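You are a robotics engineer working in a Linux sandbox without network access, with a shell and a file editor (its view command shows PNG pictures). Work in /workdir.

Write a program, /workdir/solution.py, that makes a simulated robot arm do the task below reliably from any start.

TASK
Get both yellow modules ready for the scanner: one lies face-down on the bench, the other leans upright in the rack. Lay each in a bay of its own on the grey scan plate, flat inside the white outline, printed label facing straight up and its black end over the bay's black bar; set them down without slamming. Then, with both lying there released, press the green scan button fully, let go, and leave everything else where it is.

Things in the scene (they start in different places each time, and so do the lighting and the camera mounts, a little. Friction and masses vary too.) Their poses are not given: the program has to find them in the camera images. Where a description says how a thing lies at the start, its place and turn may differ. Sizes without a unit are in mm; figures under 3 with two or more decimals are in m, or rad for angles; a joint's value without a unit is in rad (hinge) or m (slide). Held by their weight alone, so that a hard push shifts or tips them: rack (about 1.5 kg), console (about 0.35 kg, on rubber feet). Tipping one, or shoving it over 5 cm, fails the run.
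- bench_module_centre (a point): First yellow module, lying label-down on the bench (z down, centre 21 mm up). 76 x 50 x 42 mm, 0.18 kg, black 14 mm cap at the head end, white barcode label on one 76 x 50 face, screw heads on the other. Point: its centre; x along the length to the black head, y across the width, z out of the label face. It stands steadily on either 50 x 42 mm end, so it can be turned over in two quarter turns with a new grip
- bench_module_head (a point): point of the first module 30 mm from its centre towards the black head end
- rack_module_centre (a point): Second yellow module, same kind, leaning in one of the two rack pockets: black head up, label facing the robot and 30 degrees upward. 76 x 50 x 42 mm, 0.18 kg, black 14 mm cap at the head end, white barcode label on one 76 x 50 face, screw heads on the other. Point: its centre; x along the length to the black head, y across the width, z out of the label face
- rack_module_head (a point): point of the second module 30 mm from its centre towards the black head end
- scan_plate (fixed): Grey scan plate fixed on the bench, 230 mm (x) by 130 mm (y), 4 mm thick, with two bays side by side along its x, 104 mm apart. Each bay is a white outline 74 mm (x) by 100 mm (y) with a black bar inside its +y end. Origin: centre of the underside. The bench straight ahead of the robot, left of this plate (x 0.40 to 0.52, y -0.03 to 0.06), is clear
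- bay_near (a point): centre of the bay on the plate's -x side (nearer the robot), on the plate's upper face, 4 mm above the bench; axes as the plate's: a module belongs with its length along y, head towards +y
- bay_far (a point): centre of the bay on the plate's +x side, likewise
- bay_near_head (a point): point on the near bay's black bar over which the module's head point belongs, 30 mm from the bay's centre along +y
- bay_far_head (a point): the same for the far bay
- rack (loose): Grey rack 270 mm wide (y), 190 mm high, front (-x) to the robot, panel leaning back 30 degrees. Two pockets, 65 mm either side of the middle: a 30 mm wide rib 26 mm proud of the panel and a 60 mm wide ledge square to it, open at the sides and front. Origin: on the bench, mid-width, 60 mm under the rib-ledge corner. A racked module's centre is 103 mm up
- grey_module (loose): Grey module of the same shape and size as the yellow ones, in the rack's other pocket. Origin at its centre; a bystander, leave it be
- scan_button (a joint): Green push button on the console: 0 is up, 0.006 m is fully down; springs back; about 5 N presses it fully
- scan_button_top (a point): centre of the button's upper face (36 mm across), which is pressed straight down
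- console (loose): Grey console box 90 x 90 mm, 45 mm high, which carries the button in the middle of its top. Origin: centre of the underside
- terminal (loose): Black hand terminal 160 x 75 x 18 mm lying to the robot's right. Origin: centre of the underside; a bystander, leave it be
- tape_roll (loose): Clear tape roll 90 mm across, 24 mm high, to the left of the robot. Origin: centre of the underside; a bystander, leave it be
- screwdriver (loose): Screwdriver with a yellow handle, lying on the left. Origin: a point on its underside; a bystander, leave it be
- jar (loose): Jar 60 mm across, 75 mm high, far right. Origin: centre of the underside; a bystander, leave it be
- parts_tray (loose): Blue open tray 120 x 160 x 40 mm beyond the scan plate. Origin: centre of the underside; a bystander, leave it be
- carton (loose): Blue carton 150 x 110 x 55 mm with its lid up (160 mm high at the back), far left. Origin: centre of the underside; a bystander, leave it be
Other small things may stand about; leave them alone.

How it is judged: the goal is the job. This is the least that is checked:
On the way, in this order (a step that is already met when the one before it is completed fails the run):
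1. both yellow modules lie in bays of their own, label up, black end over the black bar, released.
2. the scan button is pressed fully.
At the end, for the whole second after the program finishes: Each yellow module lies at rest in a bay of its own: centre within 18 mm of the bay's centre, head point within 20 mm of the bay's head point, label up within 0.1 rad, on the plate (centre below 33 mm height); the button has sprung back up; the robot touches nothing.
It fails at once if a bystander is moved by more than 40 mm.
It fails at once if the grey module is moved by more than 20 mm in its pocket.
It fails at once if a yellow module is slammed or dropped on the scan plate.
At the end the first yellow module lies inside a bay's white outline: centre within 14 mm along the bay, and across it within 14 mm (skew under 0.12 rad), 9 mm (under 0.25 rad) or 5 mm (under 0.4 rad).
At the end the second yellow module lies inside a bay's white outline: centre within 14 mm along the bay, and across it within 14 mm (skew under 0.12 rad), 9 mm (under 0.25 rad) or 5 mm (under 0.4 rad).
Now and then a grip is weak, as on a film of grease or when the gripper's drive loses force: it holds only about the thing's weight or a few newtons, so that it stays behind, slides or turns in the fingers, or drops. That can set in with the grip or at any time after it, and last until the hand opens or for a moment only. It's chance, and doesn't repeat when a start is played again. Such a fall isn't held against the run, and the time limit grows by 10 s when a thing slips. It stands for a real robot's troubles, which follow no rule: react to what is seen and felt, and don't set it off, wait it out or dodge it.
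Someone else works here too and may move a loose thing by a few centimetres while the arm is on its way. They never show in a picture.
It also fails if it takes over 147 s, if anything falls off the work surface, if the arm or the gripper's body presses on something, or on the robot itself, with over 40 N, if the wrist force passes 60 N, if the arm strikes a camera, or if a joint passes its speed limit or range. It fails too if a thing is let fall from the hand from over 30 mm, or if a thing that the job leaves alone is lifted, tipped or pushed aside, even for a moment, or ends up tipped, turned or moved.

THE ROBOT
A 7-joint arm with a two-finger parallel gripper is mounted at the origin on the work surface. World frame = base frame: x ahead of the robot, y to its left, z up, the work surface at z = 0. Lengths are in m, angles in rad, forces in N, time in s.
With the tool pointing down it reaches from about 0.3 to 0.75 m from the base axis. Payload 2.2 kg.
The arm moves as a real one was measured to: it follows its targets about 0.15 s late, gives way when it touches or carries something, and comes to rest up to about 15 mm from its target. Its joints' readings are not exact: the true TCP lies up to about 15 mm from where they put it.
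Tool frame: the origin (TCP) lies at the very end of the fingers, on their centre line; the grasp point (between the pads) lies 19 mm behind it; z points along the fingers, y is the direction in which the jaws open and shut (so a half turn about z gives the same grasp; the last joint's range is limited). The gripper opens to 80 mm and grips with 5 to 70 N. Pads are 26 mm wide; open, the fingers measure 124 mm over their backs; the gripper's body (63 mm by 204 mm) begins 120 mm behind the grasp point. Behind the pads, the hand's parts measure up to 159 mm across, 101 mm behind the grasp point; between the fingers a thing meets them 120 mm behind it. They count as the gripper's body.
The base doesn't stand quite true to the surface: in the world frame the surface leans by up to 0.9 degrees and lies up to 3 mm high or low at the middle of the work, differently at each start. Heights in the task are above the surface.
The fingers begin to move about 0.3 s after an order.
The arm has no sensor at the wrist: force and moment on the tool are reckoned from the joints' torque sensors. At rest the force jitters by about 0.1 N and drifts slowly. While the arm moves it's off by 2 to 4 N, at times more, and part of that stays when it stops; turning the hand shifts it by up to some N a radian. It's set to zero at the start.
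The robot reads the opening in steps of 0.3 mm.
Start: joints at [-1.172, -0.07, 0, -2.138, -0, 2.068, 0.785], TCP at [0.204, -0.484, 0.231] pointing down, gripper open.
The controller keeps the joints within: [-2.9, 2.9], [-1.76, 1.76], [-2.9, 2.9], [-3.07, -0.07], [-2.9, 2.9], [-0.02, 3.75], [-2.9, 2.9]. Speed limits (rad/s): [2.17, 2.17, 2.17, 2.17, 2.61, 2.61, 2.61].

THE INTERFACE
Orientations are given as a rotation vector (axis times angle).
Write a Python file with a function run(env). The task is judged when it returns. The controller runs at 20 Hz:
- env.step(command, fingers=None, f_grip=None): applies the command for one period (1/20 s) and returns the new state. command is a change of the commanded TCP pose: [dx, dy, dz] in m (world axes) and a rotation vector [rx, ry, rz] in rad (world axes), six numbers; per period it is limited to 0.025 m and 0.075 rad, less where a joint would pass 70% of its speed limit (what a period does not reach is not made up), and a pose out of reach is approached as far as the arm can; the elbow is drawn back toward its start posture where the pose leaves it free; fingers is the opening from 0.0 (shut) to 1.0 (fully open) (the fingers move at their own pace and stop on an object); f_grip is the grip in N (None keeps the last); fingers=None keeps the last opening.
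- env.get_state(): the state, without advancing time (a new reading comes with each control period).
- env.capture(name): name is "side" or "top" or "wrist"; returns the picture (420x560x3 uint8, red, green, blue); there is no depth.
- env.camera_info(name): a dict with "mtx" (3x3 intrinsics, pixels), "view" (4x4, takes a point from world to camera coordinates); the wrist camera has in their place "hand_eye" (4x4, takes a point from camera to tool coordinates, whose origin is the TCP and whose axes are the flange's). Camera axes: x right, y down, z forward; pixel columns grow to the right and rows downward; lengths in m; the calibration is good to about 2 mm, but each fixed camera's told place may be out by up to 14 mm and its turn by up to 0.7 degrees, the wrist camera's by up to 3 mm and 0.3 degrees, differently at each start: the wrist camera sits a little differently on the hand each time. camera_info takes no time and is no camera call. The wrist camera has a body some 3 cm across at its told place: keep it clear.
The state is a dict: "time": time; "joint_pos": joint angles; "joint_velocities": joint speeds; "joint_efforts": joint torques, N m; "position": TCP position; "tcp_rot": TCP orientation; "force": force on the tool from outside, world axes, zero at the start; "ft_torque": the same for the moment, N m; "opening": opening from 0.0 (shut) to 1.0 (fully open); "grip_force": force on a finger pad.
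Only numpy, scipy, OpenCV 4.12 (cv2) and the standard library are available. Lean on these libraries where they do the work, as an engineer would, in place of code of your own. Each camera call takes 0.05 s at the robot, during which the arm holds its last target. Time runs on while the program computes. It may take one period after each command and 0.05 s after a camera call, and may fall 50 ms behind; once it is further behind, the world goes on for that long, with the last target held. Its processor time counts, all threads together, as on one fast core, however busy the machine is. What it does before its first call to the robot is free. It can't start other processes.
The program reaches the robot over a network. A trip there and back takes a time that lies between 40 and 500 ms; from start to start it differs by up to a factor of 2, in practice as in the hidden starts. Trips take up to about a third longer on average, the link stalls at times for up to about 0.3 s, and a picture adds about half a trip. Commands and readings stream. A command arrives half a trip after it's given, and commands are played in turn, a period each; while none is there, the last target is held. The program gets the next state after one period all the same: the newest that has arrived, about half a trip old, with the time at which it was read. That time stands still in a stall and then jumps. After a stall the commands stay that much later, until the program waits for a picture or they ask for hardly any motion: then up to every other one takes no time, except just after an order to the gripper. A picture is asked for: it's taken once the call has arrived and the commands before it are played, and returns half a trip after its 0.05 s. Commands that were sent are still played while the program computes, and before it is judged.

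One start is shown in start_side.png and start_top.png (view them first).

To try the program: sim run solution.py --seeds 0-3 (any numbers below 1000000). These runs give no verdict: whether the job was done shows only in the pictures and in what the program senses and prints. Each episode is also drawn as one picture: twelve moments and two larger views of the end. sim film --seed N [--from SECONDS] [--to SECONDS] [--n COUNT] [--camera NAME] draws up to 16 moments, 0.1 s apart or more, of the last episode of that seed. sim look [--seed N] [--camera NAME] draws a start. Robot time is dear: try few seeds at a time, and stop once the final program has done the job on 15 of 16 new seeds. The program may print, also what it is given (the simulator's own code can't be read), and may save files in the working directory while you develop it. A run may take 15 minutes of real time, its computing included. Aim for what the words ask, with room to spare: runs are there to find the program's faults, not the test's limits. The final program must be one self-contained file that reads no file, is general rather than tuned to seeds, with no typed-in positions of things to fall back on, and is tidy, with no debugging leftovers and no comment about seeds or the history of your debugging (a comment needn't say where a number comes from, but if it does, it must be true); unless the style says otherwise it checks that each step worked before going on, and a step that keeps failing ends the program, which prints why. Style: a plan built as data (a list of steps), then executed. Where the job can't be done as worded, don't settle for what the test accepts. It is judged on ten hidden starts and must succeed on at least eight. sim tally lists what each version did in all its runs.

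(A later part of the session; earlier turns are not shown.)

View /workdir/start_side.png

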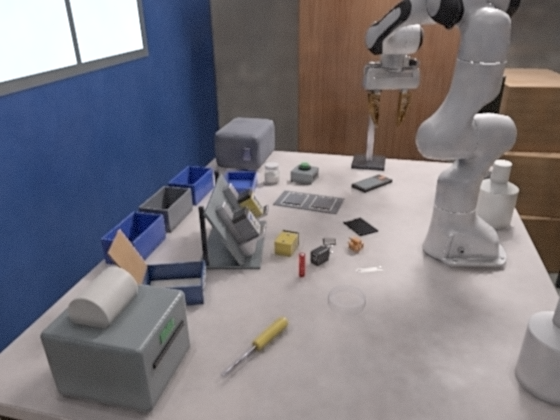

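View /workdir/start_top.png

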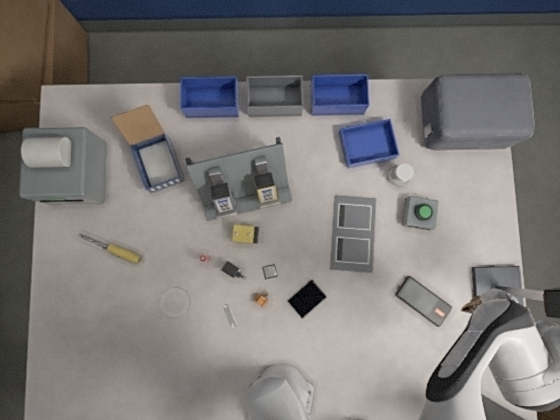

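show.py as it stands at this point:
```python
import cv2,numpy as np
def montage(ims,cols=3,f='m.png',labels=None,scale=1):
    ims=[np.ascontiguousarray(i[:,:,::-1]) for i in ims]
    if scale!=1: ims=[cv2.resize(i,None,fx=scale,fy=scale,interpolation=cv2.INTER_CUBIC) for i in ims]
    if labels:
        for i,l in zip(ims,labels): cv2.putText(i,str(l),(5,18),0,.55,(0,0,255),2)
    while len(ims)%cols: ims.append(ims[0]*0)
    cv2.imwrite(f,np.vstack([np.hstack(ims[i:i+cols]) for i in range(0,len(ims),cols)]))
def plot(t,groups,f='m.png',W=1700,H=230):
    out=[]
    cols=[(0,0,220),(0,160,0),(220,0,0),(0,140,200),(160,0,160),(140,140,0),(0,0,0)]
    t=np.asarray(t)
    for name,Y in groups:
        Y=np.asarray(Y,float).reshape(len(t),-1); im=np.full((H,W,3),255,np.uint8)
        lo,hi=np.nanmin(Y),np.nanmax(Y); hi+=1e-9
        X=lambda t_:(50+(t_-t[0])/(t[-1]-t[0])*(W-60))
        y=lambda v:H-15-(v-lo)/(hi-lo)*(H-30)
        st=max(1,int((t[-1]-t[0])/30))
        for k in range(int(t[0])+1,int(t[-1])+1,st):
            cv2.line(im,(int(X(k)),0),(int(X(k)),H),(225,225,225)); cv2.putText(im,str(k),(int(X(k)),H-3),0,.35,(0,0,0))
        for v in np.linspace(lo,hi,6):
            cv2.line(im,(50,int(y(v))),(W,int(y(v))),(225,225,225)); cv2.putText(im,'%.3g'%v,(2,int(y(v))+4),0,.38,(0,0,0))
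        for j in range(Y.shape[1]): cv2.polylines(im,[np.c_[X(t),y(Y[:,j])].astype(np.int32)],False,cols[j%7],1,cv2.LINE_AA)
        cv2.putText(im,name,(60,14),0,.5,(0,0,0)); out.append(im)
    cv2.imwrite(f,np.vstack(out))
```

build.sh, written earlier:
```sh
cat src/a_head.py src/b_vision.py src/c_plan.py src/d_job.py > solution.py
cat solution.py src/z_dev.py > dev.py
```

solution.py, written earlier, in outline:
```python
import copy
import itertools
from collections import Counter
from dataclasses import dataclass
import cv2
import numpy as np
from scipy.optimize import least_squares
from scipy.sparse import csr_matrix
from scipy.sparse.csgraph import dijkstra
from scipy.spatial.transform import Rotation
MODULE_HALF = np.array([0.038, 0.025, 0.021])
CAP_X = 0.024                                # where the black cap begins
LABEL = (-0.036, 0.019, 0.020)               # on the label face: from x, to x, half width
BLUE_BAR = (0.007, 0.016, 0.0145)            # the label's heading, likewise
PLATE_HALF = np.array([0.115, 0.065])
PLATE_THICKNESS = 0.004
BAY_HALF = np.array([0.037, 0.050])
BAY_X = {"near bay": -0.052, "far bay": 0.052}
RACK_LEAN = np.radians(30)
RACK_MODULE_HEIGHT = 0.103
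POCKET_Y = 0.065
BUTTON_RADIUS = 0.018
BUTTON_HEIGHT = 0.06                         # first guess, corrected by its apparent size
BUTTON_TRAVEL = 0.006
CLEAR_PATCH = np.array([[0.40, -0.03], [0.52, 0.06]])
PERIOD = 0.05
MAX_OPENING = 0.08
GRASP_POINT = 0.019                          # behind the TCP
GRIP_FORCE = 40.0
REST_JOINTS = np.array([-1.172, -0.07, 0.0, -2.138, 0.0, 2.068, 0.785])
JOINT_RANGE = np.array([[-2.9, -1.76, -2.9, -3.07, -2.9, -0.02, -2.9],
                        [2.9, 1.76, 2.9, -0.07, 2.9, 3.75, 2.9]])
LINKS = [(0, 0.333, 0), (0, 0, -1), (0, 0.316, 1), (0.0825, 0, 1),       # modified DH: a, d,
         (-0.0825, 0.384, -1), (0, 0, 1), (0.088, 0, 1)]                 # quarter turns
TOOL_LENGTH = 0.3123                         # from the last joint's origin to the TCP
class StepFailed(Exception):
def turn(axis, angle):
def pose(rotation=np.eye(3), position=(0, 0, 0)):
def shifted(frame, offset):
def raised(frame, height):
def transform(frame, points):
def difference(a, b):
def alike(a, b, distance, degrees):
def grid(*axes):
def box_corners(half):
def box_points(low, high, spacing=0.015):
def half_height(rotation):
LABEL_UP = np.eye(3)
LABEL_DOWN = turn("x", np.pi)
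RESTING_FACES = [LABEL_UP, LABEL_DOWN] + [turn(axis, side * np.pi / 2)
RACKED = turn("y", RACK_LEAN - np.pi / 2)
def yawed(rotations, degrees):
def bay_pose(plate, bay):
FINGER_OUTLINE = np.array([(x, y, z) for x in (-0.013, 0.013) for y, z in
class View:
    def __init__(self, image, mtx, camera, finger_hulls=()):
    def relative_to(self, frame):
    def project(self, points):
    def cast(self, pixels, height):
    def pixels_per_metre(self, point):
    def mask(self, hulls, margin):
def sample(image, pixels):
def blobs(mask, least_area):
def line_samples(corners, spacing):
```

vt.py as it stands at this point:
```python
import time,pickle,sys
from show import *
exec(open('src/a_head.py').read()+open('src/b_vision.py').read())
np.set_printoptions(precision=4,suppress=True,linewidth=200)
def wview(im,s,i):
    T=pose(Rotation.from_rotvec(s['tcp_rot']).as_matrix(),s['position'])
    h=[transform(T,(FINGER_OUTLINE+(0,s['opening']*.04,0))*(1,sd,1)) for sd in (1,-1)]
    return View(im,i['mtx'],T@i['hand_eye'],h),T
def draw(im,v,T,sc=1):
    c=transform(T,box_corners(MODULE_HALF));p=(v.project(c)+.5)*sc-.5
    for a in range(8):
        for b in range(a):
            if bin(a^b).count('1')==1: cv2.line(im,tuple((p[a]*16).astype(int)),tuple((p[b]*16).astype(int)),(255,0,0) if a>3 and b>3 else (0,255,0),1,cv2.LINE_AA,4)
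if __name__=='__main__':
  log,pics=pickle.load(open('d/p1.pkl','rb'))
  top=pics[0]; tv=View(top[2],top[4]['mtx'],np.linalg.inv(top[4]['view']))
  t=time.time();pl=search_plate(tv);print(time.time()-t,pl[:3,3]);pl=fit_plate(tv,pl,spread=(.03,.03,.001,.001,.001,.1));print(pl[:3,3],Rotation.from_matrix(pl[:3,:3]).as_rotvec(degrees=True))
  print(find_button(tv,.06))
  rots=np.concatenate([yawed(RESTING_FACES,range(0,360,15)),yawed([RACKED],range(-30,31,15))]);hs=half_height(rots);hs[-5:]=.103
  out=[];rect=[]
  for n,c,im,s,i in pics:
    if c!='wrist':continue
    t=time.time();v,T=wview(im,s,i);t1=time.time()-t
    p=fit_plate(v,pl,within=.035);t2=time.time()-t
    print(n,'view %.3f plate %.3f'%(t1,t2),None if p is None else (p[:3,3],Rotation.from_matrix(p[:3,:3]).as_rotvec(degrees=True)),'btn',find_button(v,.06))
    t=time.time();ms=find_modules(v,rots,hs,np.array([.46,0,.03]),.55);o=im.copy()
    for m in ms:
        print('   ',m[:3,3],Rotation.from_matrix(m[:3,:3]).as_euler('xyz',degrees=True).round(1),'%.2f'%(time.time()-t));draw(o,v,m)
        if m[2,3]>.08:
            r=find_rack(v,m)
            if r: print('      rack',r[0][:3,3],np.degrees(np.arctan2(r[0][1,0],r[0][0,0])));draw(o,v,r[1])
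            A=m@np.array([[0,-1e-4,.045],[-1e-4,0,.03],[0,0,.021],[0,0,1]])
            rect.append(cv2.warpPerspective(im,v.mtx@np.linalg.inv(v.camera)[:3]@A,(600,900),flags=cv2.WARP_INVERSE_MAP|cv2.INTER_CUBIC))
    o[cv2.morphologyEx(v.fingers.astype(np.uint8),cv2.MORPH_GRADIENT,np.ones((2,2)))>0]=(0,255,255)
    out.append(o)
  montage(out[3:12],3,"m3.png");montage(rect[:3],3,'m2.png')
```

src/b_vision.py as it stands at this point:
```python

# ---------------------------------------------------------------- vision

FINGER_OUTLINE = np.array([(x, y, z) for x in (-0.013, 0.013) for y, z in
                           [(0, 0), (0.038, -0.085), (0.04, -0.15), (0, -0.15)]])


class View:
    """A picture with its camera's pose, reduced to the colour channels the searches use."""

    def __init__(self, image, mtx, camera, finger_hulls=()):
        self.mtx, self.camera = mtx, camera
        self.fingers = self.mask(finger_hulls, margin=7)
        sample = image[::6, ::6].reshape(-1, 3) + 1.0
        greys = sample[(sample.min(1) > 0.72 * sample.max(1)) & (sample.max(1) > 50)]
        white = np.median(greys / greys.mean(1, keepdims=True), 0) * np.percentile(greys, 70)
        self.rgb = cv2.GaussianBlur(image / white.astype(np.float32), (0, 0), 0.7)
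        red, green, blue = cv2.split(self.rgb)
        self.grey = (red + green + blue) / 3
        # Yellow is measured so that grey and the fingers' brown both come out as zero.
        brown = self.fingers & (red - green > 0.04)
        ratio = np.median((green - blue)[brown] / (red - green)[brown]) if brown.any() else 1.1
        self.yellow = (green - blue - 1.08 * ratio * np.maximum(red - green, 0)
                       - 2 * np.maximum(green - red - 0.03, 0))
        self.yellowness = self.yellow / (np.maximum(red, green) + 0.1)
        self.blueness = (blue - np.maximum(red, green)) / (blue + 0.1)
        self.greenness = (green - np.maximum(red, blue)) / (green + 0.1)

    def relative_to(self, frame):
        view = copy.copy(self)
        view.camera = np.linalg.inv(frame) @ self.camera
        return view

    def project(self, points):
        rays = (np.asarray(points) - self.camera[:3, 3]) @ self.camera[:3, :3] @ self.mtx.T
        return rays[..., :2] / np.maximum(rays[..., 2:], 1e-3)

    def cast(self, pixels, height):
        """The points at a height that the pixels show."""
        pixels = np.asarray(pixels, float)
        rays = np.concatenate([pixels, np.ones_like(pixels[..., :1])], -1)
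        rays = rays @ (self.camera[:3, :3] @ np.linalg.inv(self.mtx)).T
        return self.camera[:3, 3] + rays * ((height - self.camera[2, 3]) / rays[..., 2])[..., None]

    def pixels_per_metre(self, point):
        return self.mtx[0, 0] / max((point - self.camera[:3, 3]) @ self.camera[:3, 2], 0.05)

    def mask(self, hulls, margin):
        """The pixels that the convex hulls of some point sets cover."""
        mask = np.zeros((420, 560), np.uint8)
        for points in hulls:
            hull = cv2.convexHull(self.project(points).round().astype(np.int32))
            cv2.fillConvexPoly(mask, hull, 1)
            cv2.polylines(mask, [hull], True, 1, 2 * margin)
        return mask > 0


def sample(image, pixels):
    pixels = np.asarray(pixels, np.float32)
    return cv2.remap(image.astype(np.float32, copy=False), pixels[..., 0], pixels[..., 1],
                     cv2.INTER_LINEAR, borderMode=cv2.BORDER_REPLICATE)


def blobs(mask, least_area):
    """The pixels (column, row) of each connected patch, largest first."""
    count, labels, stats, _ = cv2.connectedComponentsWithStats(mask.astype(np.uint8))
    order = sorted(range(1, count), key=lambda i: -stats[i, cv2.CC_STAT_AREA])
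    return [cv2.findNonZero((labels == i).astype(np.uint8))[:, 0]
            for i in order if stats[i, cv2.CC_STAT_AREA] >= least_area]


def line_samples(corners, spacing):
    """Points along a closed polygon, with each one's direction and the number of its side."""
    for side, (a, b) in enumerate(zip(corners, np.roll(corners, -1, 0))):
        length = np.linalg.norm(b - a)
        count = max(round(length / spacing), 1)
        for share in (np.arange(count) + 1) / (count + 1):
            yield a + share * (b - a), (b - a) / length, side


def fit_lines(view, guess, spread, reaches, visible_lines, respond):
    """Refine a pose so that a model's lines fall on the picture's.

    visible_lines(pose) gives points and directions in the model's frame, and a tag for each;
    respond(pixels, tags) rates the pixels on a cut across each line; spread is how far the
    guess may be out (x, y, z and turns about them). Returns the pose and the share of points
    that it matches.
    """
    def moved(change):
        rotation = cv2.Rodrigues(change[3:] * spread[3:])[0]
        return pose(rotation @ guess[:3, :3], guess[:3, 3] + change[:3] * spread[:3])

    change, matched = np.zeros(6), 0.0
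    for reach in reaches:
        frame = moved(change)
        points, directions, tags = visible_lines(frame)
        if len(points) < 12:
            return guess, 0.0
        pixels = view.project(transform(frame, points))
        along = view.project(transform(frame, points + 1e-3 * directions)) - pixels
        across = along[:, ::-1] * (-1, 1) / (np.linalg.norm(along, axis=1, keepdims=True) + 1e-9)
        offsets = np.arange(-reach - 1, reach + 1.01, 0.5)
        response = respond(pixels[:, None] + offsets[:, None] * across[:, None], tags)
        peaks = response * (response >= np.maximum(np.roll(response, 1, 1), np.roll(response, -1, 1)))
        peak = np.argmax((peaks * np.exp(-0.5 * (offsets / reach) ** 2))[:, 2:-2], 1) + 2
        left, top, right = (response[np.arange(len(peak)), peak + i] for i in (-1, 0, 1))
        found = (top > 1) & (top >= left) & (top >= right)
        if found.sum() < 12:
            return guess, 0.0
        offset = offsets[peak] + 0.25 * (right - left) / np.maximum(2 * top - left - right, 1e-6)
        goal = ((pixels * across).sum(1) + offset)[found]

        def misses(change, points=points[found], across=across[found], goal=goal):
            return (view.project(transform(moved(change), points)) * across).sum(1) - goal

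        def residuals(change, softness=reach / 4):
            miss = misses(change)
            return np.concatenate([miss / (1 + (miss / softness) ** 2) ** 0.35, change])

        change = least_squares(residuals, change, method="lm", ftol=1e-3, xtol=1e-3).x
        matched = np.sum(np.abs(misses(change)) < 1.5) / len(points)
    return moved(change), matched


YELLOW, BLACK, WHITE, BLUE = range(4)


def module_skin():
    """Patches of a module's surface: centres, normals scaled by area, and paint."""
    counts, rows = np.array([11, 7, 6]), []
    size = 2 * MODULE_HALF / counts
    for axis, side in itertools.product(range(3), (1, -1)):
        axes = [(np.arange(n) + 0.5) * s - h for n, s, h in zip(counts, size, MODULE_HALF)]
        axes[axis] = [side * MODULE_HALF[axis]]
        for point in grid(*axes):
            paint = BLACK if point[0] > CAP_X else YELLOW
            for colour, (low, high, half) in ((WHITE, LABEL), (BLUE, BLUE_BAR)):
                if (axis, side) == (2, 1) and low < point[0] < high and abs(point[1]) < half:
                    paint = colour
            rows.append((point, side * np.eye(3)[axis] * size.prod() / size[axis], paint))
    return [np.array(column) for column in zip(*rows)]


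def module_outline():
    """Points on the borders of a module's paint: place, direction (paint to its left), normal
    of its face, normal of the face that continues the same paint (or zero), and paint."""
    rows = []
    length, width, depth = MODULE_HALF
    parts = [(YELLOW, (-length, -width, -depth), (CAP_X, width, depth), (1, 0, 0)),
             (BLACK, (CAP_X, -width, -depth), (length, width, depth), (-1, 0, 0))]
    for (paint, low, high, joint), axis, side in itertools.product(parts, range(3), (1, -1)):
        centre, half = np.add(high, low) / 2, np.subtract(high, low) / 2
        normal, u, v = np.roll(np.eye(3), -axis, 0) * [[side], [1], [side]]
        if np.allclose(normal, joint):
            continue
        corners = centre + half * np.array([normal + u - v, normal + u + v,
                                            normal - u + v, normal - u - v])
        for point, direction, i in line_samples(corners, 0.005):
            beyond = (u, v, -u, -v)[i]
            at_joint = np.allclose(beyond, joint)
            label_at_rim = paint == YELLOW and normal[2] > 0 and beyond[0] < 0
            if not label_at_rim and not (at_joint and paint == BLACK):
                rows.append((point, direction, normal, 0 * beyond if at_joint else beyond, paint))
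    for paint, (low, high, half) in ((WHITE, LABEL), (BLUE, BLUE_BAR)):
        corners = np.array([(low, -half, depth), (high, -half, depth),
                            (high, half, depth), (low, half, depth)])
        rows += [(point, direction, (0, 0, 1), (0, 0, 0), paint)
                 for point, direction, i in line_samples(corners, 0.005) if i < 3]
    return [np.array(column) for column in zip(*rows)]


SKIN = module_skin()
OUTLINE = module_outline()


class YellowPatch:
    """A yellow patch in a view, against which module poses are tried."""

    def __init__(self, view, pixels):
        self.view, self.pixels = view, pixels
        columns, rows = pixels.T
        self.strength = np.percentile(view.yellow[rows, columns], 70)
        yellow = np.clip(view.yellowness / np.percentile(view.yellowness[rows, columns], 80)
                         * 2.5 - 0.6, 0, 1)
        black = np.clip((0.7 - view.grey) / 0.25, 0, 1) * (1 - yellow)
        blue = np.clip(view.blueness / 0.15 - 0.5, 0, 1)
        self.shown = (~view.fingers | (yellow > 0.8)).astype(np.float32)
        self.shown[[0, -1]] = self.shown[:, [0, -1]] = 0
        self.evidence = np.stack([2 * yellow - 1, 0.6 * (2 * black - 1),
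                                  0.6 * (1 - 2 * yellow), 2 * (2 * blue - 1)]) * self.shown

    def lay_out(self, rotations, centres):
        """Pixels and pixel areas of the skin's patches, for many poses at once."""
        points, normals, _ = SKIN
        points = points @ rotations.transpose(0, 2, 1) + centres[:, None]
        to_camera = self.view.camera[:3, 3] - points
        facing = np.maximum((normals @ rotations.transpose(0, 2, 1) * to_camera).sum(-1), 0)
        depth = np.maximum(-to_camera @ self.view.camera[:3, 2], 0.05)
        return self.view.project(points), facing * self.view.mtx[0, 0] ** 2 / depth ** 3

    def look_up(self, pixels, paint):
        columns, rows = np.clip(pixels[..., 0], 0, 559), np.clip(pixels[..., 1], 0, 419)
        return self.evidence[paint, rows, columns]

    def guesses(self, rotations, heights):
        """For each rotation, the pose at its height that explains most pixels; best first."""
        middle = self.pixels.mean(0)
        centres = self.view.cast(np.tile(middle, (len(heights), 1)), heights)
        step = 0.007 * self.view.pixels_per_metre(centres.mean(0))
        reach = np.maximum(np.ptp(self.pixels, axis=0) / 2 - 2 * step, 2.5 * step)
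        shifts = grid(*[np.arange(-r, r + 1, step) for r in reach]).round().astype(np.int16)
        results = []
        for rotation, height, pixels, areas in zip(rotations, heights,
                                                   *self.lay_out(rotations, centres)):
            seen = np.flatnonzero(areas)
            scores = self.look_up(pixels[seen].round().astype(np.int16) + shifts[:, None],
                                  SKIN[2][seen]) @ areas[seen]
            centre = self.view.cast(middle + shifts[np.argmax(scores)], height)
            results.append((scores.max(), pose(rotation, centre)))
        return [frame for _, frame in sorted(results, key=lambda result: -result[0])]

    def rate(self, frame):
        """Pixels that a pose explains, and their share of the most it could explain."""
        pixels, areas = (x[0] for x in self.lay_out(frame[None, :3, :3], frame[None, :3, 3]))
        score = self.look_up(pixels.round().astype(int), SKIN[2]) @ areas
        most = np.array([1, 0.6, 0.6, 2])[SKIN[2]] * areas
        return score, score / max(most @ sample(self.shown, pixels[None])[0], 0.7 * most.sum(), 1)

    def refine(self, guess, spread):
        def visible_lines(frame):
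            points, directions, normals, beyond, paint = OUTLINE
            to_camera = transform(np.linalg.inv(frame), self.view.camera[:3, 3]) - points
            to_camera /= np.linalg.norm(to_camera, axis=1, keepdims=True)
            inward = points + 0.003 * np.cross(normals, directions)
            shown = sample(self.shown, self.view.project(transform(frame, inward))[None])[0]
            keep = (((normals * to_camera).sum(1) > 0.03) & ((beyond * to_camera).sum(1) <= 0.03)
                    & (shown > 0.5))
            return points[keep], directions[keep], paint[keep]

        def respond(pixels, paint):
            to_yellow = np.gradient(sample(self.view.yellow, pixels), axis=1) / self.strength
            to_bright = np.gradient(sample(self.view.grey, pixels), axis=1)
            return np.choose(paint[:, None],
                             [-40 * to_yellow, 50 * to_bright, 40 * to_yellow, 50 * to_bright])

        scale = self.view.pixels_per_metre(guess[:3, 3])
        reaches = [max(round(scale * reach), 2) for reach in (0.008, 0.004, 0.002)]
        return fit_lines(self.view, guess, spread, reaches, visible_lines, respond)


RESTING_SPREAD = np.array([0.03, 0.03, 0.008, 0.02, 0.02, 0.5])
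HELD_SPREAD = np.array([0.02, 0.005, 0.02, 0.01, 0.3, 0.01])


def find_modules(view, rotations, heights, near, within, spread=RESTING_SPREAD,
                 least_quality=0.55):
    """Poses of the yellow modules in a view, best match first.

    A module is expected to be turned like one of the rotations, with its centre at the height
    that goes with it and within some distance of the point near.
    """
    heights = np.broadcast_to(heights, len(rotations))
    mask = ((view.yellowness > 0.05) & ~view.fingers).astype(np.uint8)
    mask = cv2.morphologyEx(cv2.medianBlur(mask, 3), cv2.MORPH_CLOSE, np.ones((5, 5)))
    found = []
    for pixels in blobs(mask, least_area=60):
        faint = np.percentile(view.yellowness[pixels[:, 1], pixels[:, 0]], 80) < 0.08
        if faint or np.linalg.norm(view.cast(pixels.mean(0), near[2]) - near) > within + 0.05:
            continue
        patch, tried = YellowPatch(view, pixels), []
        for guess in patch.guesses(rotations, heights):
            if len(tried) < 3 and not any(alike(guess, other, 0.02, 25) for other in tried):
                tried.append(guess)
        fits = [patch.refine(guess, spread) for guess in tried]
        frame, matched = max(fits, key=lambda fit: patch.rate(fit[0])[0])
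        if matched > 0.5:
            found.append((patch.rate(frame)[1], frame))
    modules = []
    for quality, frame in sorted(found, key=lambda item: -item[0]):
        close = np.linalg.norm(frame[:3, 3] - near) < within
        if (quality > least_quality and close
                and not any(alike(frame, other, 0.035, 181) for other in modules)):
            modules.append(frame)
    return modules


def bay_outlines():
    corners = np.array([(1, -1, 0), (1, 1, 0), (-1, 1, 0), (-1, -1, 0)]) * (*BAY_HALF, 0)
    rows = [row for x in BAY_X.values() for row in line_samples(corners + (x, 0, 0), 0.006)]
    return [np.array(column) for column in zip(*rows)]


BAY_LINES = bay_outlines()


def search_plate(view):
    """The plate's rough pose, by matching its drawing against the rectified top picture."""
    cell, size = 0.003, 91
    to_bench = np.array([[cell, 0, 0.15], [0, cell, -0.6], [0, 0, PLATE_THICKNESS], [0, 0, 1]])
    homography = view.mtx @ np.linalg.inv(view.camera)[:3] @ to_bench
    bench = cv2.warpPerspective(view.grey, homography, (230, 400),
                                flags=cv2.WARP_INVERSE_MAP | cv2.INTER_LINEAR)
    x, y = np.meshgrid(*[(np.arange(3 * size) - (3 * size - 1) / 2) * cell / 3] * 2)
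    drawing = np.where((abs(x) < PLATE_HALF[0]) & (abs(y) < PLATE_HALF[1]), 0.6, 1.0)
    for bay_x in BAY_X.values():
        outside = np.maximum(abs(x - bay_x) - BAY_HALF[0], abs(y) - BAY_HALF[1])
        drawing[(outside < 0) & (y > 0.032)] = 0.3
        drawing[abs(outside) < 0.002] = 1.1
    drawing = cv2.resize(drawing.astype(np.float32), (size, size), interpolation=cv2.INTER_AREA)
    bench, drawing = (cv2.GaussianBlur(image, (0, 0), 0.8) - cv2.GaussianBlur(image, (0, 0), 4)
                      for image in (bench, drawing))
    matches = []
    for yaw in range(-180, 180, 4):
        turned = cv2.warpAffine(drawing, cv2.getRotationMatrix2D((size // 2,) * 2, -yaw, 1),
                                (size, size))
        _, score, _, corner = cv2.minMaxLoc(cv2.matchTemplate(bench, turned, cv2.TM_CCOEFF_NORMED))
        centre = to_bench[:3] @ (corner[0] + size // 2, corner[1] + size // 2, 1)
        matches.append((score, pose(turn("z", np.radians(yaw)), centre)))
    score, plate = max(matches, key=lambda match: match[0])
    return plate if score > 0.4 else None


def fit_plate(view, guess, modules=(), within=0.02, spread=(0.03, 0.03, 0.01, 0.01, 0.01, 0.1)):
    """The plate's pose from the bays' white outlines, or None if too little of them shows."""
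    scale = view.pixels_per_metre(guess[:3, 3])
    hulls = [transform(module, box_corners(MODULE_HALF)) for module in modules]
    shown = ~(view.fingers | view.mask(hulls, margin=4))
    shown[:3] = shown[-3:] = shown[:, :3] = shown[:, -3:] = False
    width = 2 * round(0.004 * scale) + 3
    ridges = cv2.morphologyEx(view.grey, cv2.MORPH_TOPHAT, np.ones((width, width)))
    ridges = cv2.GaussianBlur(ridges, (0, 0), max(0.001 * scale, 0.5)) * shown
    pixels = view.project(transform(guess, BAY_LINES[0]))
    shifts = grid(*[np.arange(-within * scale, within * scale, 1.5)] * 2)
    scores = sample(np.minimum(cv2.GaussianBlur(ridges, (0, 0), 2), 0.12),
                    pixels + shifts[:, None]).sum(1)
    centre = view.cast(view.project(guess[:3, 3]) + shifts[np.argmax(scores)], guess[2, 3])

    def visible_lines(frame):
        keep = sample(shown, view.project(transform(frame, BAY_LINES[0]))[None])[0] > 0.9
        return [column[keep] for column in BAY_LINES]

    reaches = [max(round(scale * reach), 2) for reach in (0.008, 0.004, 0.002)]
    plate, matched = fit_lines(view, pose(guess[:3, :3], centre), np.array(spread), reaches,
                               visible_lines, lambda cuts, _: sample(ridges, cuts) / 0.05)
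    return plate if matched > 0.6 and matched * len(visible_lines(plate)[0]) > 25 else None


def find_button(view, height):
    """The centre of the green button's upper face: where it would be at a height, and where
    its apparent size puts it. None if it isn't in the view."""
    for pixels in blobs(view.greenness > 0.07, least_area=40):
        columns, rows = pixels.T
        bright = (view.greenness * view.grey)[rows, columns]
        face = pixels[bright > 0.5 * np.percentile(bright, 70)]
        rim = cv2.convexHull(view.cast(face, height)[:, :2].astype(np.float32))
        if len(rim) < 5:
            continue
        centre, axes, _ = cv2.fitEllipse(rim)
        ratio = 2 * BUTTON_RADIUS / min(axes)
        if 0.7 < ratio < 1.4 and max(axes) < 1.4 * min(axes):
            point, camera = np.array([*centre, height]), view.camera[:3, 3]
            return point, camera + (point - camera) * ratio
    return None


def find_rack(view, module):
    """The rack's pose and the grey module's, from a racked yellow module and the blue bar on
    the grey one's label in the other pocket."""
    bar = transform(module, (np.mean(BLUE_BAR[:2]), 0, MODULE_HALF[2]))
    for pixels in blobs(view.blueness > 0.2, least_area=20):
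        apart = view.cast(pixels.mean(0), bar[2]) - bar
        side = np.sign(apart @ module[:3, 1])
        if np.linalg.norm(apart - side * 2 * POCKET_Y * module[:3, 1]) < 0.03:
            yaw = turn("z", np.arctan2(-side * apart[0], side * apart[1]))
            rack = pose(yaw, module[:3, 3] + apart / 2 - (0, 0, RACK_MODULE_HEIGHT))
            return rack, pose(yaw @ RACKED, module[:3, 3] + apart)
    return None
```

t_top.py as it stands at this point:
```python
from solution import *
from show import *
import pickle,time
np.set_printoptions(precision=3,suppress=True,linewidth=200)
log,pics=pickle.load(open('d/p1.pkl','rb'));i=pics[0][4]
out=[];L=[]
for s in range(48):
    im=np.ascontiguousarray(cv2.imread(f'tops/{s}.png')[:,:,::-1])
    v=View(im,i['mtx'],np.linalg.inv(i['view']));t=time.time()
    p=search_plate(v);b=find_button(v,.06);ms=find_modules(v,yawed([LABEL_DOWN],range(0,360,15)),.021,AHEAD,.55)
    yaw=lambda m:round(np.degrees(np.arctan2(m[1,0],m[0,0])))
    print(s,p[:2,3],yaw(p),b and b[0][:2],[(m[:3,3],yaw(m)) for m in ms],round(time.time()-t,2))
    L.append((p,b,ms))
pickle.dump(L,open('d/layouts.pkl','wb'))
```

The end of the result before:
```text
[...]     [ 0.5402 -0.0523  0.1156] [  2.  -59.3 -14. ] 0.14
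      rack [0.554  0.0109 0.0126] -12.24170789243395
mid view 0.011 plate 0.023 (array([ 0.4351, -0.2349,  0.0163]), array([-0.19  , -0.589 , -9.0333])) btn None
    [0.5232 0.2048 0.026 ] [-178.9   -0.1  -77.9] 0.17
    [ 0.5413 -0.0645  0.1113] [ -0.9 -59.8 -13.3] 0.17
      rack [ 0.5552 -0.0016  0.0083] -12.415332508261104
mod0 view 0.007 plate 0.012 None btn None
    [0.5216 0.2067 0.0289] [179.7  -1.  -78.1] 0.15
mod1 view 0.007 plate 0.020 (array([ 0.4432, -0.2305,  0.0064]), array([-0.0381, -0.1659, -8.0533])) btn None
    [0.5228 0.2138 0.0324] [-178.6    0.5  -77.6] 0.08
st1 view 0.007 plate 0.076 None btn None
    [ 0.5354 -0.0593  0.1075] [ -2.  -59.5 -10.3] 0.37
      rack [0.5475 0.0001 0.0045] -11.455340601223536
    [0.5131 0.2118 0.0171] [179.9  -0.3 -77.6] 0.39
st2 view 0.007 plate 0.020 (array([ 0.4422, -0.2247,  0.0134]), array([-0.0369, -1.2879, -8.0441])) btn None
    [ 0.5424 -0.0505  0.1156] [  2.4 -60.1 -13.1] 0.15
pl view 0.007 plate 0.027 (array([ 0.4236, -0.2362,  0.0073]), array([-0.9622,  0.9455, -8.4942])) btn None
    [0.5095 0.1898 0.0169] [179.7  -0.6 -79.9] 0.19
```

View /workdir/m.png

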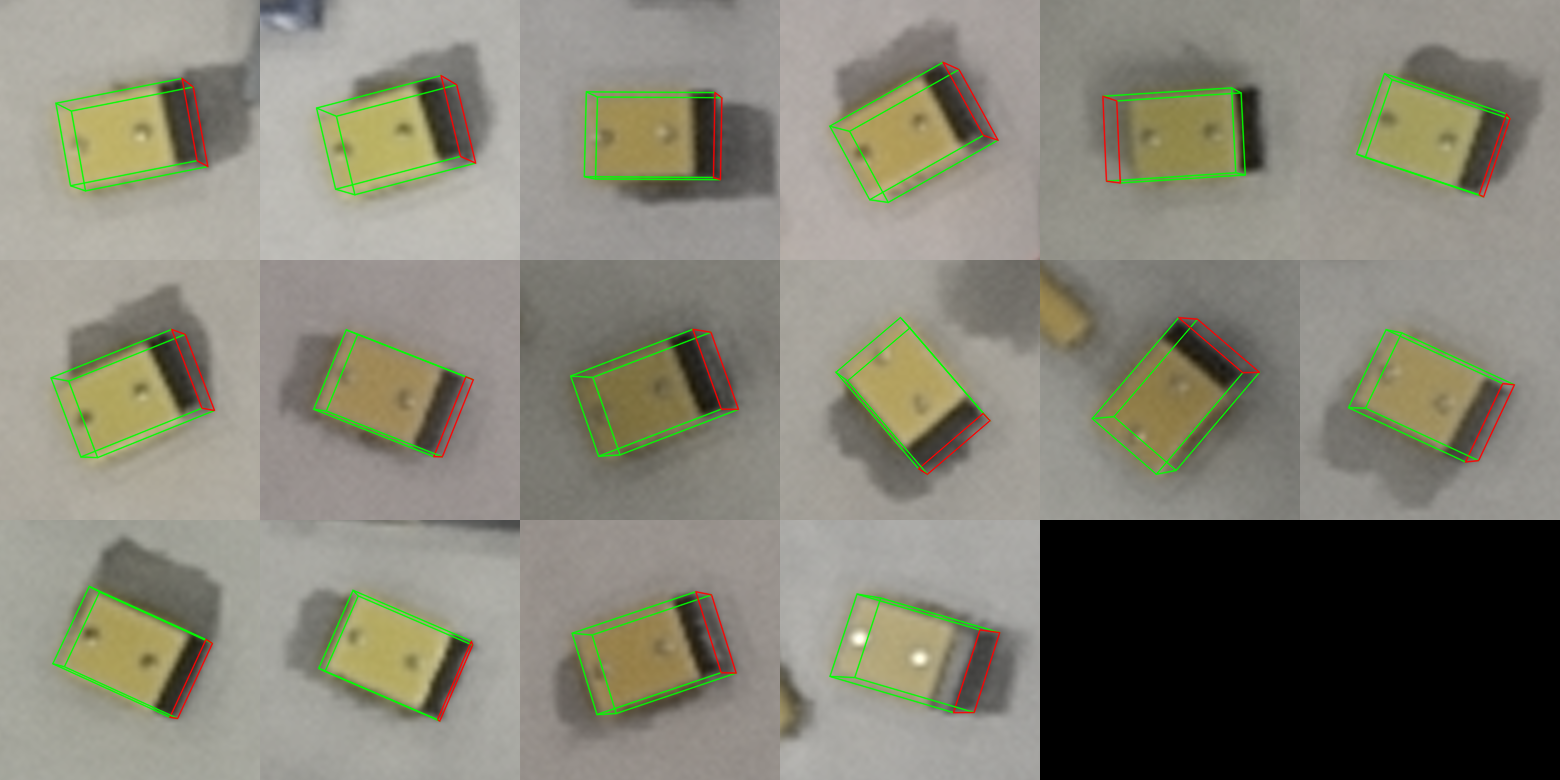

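```bash
cd /workdir; python3 - <<'E'
s=open('src/b_vision.py').read()
s=s.replace("""        black = np.clip((0.7 - view.grey) / 0.25, 0, 1) * (1 - yellow)
""","""        black = np.clip((0.9 - view.grey / np.percentile(view.grey[rows, columns], 70)) / 0.45, 0, 1)
""")
s=s.replace("self.yellow / (np.maximum(red, green) + 0.1)","self.yellow / (0.8 * np.maximum(red, green) + 0.3)")
open('src/b_vision.py','w').write(s)
E
sh build.sh; python3 t_top.py | awk '{print $1,$(NF-1)}' | tr '\n' ' '; cat > t_plan.py <<'E'
from solution import *
from show import *
import pickle,time,sys
np.set_printoptions(precision=3,suppress=True,linewidth=200)
log,pics=pickle.load(open('d/p1.pkl','rb'));i=pics[0][4]
L=pickle.load(open('d/layouts.pkl','rb'))
out=[]
def rack_from_top(v):
    # dev only: brute force the two racked modules' skin + panel darkness
    best=None
    hp=cv2.GaussianBlur(v.grey,(0,0),1)
    cap=np.array([(.038,y,z) for y in(-.015,0,.015) for z in(-.012,0,.012)]);lab=np.array([(x,y,.021) for x in(-.02,0,.02) for y in(-.021,.021)])
    P=np.vstack([transform(pose(RACKED,(0,y,.103)),cap) for y in(-.065,.065)]);Q=np.vstack([transform(pose(RACKED,(0,y,.103)),lab) for y in(-.065,.065)])
    pan=transform(pose(RACKED,(0,0,.06)),[(s,y,-.026) for s in(.05,.1,.155) for y in(-.125,0,.125)])
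    o=transform(pose(RACKED,(0,0,.06)),[(s,y,-.026) for s in(.05,.1,.155) for y in(-.15,.15)])
    G=grid(np.arange(.48,.76,.004),np.arange(-.1,.22,.004),[0])
    for yaw in range(-24,25,2):
        R=turn('z',np.radians(yaw));f=lambda X:sample(hp,v.project((X@R.T)[None]+G[:,None])).mean(1)
        s=-2*f(P)+f(Q)-f(pan)+.5*f(o);k=s.argmax()
        if best is None or s[k]>best[0]:best=(s[k],pose(R,G[k]))
    return best[1]
class A: pass
for s in (range(48) if len(sys.argv)<2 else map(int,sys.argv[1:])):
    im=np.ascontiguousarray(cv2.imread(f'tops/{s}.png')[:,:,::-1])
    v=View(im,i['mtx'],np.linalg.inv(i['view']));p,b,ms=L[s]
    r=rack_from_top(v)
    M=[r@pose(RACKED,(0,y,.103)) for y in(-.065,.065)]
    M.sort(key=lambda m:-sample(v.yellow,v.project(transform(m,[(x,y,.021) for x in(-.02,0,.02) for y in(-.021,.021)]))[None]).mean())
    j=Job.__new__(Job);j.surveys=[];j.lost=None;j.bays={};j.held=j.held_with=None;j.plate=p;j.button=b[0];j.rack=r;j.grey_module=M[1];j.modules={RACK_MODULE:M[0],BENCH_MODULE:ms[0]}
    known=[rack_points(r),transform(p,box_corners([*PLATE_HALF,0]))]+[transform(m,box_corners(MODULE_HALF+.004)) for m in j.modules.values()]
    j.clutter=clutter_points(v,known)
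    t=time.time()
    try: plan=j.make_plan()
    except StepFailed as e: print(s,e);continue
    t=time.time()-t;d=[]
    mods=dict(j.modules)
    for st in plan:
        if st.action=='pick':g=st.grip
        elif st.action=='put':mods[st.module]=st.pose
        else: continue
        m=mods[st.module];T=m@g;w=waypoint(T);ob=j.obstacles([x for n,x in mods.items() if n!=st.module])
        bx=hand_boxes(RELEASE_OPENING if st.place in BAY_X else .08)
        d.append('%s%s L%d/%d y%d g%d'%(st.action[1],st.place[:1]+('%.2f'%m[0,3] if st.place[:1]=='t' else ''),np.degrees(np.hypot(*w[3:5])),np.degrees(np.arctan2(-T[1,2],-T[0,2])),np.degrees(w[5]),1000*min(clearance(T,bx,ob),clearance(raised(T,hover_height(m)),bx,ob))))
    print(s,'%.1fs'%t,len(j.clutter),' | '.join(d))
    o=im.copy()
    for q in j.obstacles([]): cv2.circle(o,tuple(v.project(q).round().astype(int)),0,(255,0,0) if q[2]<.05 else (0,255,0) if q[2]<.1 else (255,0,255))
    out.append(o[60:360,60:500])
montage(out[:12],4)
E
python3 t_plan.py
```

View /workdir/m.png

```text
0 -79)] 1 -64)] 2 -91)] 3 -109)] 4 -61)] 5 -89)] 6 -70)] 7 -101)] 8 -88)] 9 -81)] 10 -109)] 11 -88)] 12 -71)] 13 -107)] 14 -64)] 15 -99)] 16 -114)] 17 -109)] 18 -69)] 19 -113)] 20 -70)] 21 -93)] 22 -101)] 23 -140)] 24 -87)] 25 -105)] 26 -84)] 27 -88)] 28 -124)] 29 -56)] 30 -128)] 31 -40)] 32 -99)] 33 -78)] 34 -116)] 35 -91)] 36 -69)] 37 -96)] 38 -61)] 39 -72)] 40 -95)] 41 -109)] 42 -64)] 43 -100)] 44 -98)] 45 -96)] 46 -115)] 47 -81)] 0 1.3s 1076 i L35/168 y-12 g38 | un L24/81 y81 g40 | i L44/101 y100 g29 | ut0.42 L45/-105 y75 g23 | i L35/75 y75 g18 | uf L54/-98 y81 g27
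1 0.1s 1273 i L35/-180 y0 g38 | un L24/105 y106 g40 | i L44/116 y116 g40 | ut0.42 L45/-105 y75 g40 | i L45/75 y75 g34 | uf L44/-74 y105 g28
2 0.1s 1165 i L24/176 y-4 g38 | un L35/93 y94 g40 | i L44/89 y89 g26 | ut0.42 L45/-105 y75 g40 | i L45/75 y75 g34 | uf L44/-86 y94 g28
3 1.5s 972 i L35/162 y-18 g38 | uf L24/86 y86 g40 | i L35/-109 y71 g22 | ut0.42 L54/105 y105 g40 | i L34/-75 y104 g31 | un L54/86 y86 g27
4 0.1s 1104 i L35/176 y-4 g38 | un L24/81 y81 g40 | i L44/119 y119 g40 | ut0.42 L45/-105 y75 g40 | i L45/75 y75 g40 | uf L44/-98 y81 g28
5 0.1s 1128 i L35/178 y-2 g38 | un L24/81 y81 g40 | i L44/91 y90 g39 | ut0.42 L45/-105 y75 g40 | i L45/75 y75 g40 | uf L44/-98 y81 g28
6 0.1s 990 i L24/178 y-2 g38 | un L35/86 y86 g40 | i L44/110 y110 g38 | ut0.42 L45/-105 y75 g40 | i L54/75 y75 g40 | uf L34/-94 y86 g31
7 0.1s 892 i L35/178 y-2 g38 | un L24/78 y77 g40 | i L35/80 y79 g30 | ut0.42 L55/-105 y75 g40 | i L45/75 y75 g40 | uf L44/-102 y78 g28
8 0.1s 1093 i L24/162 y-18 g38 | un L35/89 y89 g40 | i L44/92 y91 g40 | ut0.42 L45/-105 y75 g40 | i L45/75 y75 g40 | uf L44/-90 y90 g28
9 0.1s 1129 i L35/-180 y0 g38 | uf L24/97 y97 g39 | i L44/98 y98 g38 | ut0.42 L45/-105 y75 g40 | i L45/75 y75 g35 | un L44/-82 y98 g28
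10 0.1s 1027 i L35/-172 y8 g38 | un L24/86 y86 g40 | i L34/70 y70 g32 | ut0.42 L55/-105 y75 g40 | i L54/75 y75 g40 | uf L34/-94 y86 g31
11 0.9s 1182 i L35/178 y-2 g38 | uf L24/78 y77 g40 | i L55/-88 y91 g33 | ut0.42 L35/45 y45 g28 | i L45/-135 y45 g40 | un L45/78 y78 g28
12 0.2s 927 i L35/-172 y8 g38 | uf L24/86 y86 g39 | i L45/109 y109 g40 | ut0.42 L45/-75 y105 g40 | i L45/105 y105 g34 | un L44/-94 y86 g28
13 0.2s 980 i L55/170 y170 g37 | uf L5/97 y-82 g40 | i L35/73 y73 g40 | ut0.42 L55/-75 y105 g40 | i L45/105 y104 g34 | un L44/-82 y98 g28
14 0.1s 1033 i L24/178 y-2 g38 | uf L35/70 y69 g40 | i L35/116 y115 g40 | ut0.42 L55/-105 y75 g40 | i L45/75 y75 g40 | un L44/-110 y70 g28
15 1.4s 816 i L35/172 y-8 g38 | uf L24/65 y65 g40 | i L34/81 y80 g40 | ut0.42 L55/-105 y75 g37 | i L35/75 y75 g30 | un L54/-114 y65 g26
16 1.2s 1187 i L35/174 y-6 g38 | uf L24/86 y86 g40 | i L35/-114 y65 g23 | ut0.42 L54/135 y135 g33 | i L34/-45 y135 g29 | un L54/86 y86 g27
17 0.2s 875 i L35/-174 y6 g38 | un L24/101 y101 g40 | i L45/70 y70 g40 | ut0.42 L45/-75 y105 g40 | i L54/105 y105 g40 | uf L35/-78 y102 g31
18 0.1s 1039 i L35/164 y-15 g38 | un L24/73 y73 g40 | i L45/111 y111 g40 | ut0.42 L45/-105 y75 g40 | i L45/75 y75 g40 | uf L44/-106 y73 g28
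19 0.4s 971 i L35/168 y-11 g38 | uf L24/61 y62 g40 | i L54/67 y67 g40 | ut0.42 L34/-105 y75 g34 | i L35/75 y75 g29 | un L54/-118 y62 g27
20 0.1s 992 i L24/-170 y9 g38 | un L35/93 y94 g40 | i L44/110 y110 g38 | ut0.42 L45/-105 y75 g40 | i L45/75 y75 g36 | uf L44/-86 y94 g28
21 1.8s 751 i L35/168 y-11 g38 | un L24/65 y65 g40 | i L54/87 y86 g38 | ut0.42 L35/-45 y135 g15 | i L45/135 y135 g40 | uf L44/-114 y66 g28
22 0.3s 1129 i L35/174 y-5 g38 | un L24/105 y106 g40 | i L35/79 y79 g31 | ut0.42 L55/-60 y119 g33 | i L45/119 y119 g36 | uf L44/-74 y105 g28
23 0.1s 977 i L35/158 y-22 g38 | un L24/78 y78 g40 | i L44/40 y40 g27 | ut0.42 L45/-105 y75 g40 | i L45/75 y75 g38 | uf L44/-102 y78 g28
24 there is no way to a bay that keeps the hand clear
25 0.1s 733 i L24/-170 y9 g38 | un L35/86 y86 g40 | i L45/-105 y75 g31 | ut0.42 L45/75 y75 g39 | i L45/-105 y75 g40 | uf L45/86 y86 g28
26 0.1s 825 i L35/-170 y9 g38 | uf L24/101 y102 g36 | i L44/95 y95 g40 | ut0.42 L45/-105 y75 g40 | i L45/75 y75 g38 | un L44/-78 y102 g28
27 0.1s 977 i L35/-180 y0 g38 | un L24/73 y74 g40 | i L34/92 y91 g28 | ut0.42 L55/-105 y75 g40 | i L45/75 y75 g35 | uf L44/-106 y73 g28
28 0.1s 1372 i L35/178 y-2 g38 | un L24/61 y62 g40 | i L45/-124 y55 g40 | ut0.42 L45/75 y75 g38 | i L45/-105 y75 g40 | uf L45/61 y62 g28
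29 0.1s 1124 i L35/-180 y0 g38 | un L24/89 y90 g40 | i L45/124 y123 g40 | ut0.42 L45/-105 y75 g40 | i L45/75 y75 g40 | uf L44/-90 y90 g28
30 0.1s 1095 i L35/178 y-2 g38 | un L24/101 y101 g40 | i L45/-127 y51 g40 | ut0.42 L45/75 y75 g40 | i L45/-105 y75 g40 | uf L45/101 y101 g28
31 0.3s 1179 i L24/176 y-4 g38 | un L35/81 y81 g40 | i L45/-40 y139 g34 | ut0.42 L45/75 y75 g27 | i L45/-105 y75 g40 | uf L45/81 y81 g28
32 0.1s 1058 i L35/-172 y8 g38 | uf L24/81 y81 g40 | i L44/81 y80 g25 | ut0.42 L45/-105 y75 g40 | i L45/75 y75 g40 | un L44/-98 y81 g28
33 0.2s 1039 i L35/-166 y13 g38 | un L24/81 y81 g40 | i L45/101 y101 g40 | ut0.42 L45/-75 y105 g29 | i L45/105 y104 g33 | uf L44/-98 y81 g28
34 0.1s 863 i L35/-162 y18 g38 | un L24/109 y109 g40 | i L44/63 y64 g39 | ut0.42 L45/-90 y90 g40 | i L54/89 y90 g32 | uf L35/-70 y109 g31
35 0.1s 896 i L35/178 y-2 g38 | uf L24/105 y105 g40 | i L44/89 y89 g40 | ut0.42 L45/-105 y75 g40 | i L45/75 y75 g40 | un L44/-74 y105 g28
36 0.1s 778 i L35/162 y-18 g38 | un L24/86 y86 g40 | i L44/111 y110 g40 | ut0.42 L45/-105 y75 g40 | i L45/75 y75 g40 | uf L44/-94 y86 g28
37 0.1s 1211 i L24/176 y-4 g38 | un L35/93 y94 g40 | i L45/83 y83 g28 | ut0.42 L45/-105 y75 g40 | i L45/75 y75 g40 | uf L44/-86 y94 g28
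38 0.2s 859 i L35/-170 y9 g38 | un L24/86 y86 g40 | i L44/119 y118 g40 | ut0.42 L45/-90 y90 g34 | i L45/89 y90 g27 | uf L44/-94 y85 g28
39 0.1s 1137 i L35/168 y-11 g38 | un L24/89 y90 g40 | i L44/108 y107 g40 | ut0.42 L45/-105 y75 g40 | i L45/75 y75 g40 | uf L44/-90 y90 g28
40 0.1s 1148 i L24/-180 y0 g38 | uf L34/65 y66 g39 | i L45/84 y84 g40 | ut0.42 L45/-90 y90 g40 | i L45/89 y90 g31 | un L44/-114 y66 g28
41 0.1s 752 i L24/-180 y0 g38 | un L35/89 y89 g40 | i L45/71 y71 g40 | ut0.42 L45/-105 y75 g40 | i L45/75 y75 g37 | uf L44/-90 y90 g28
42 0.1s 869 i L35/172 y-7 g38 | un L24/86 y86 g40 | i L44/116 y116 g40 | ut0.42 L45/-105 y75 g40 | i L45/75 y75 g40 | uf L44/-94 y86 g28
43 0.3s 1099 i L35/-180 y0 g38 | un L24/101 y102 g40 | i L34/80 y80 g35 | ut0.42 L55/-75 y105 g30 | i L45/105 y105 g38 | uf L44/-78 y102 g28
44 0.1s 1158 i L24/-180 y0 g38 | uf L35/97 y97 g40 | i L44/82 y82 g40 | ut0.42 L45/-105 y75 g40 | i L45/75 y75 g40 | un L44/-82 y98 g28
45 0.1s 1103 i L35/-174 y6 g38 | un L24/81 y81 g40 | i L45/84 y83 g38 | ut0.42 L45/-105 y75 g40 | i L45/75 y75 g39 | uf L44/-98 y81 g28
46 0.1s 850 i L35/-168 y12 g38 | un L24/81 y81 g40 | i L45/-115 y64 g40 | ut0.42 L45/75 y75 g35 | i L45/-105 y75 g40 | uf L45/81 y81 g28
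47 0.1s 980 i L35/168 y-12 g38 | uf L24/86 y86 g40 | i L44/98 y98 g33 | ut0.42 L45/-105 y75 g40 | i L45/75 y75 g40 | un L44/-94 y86 g28
```

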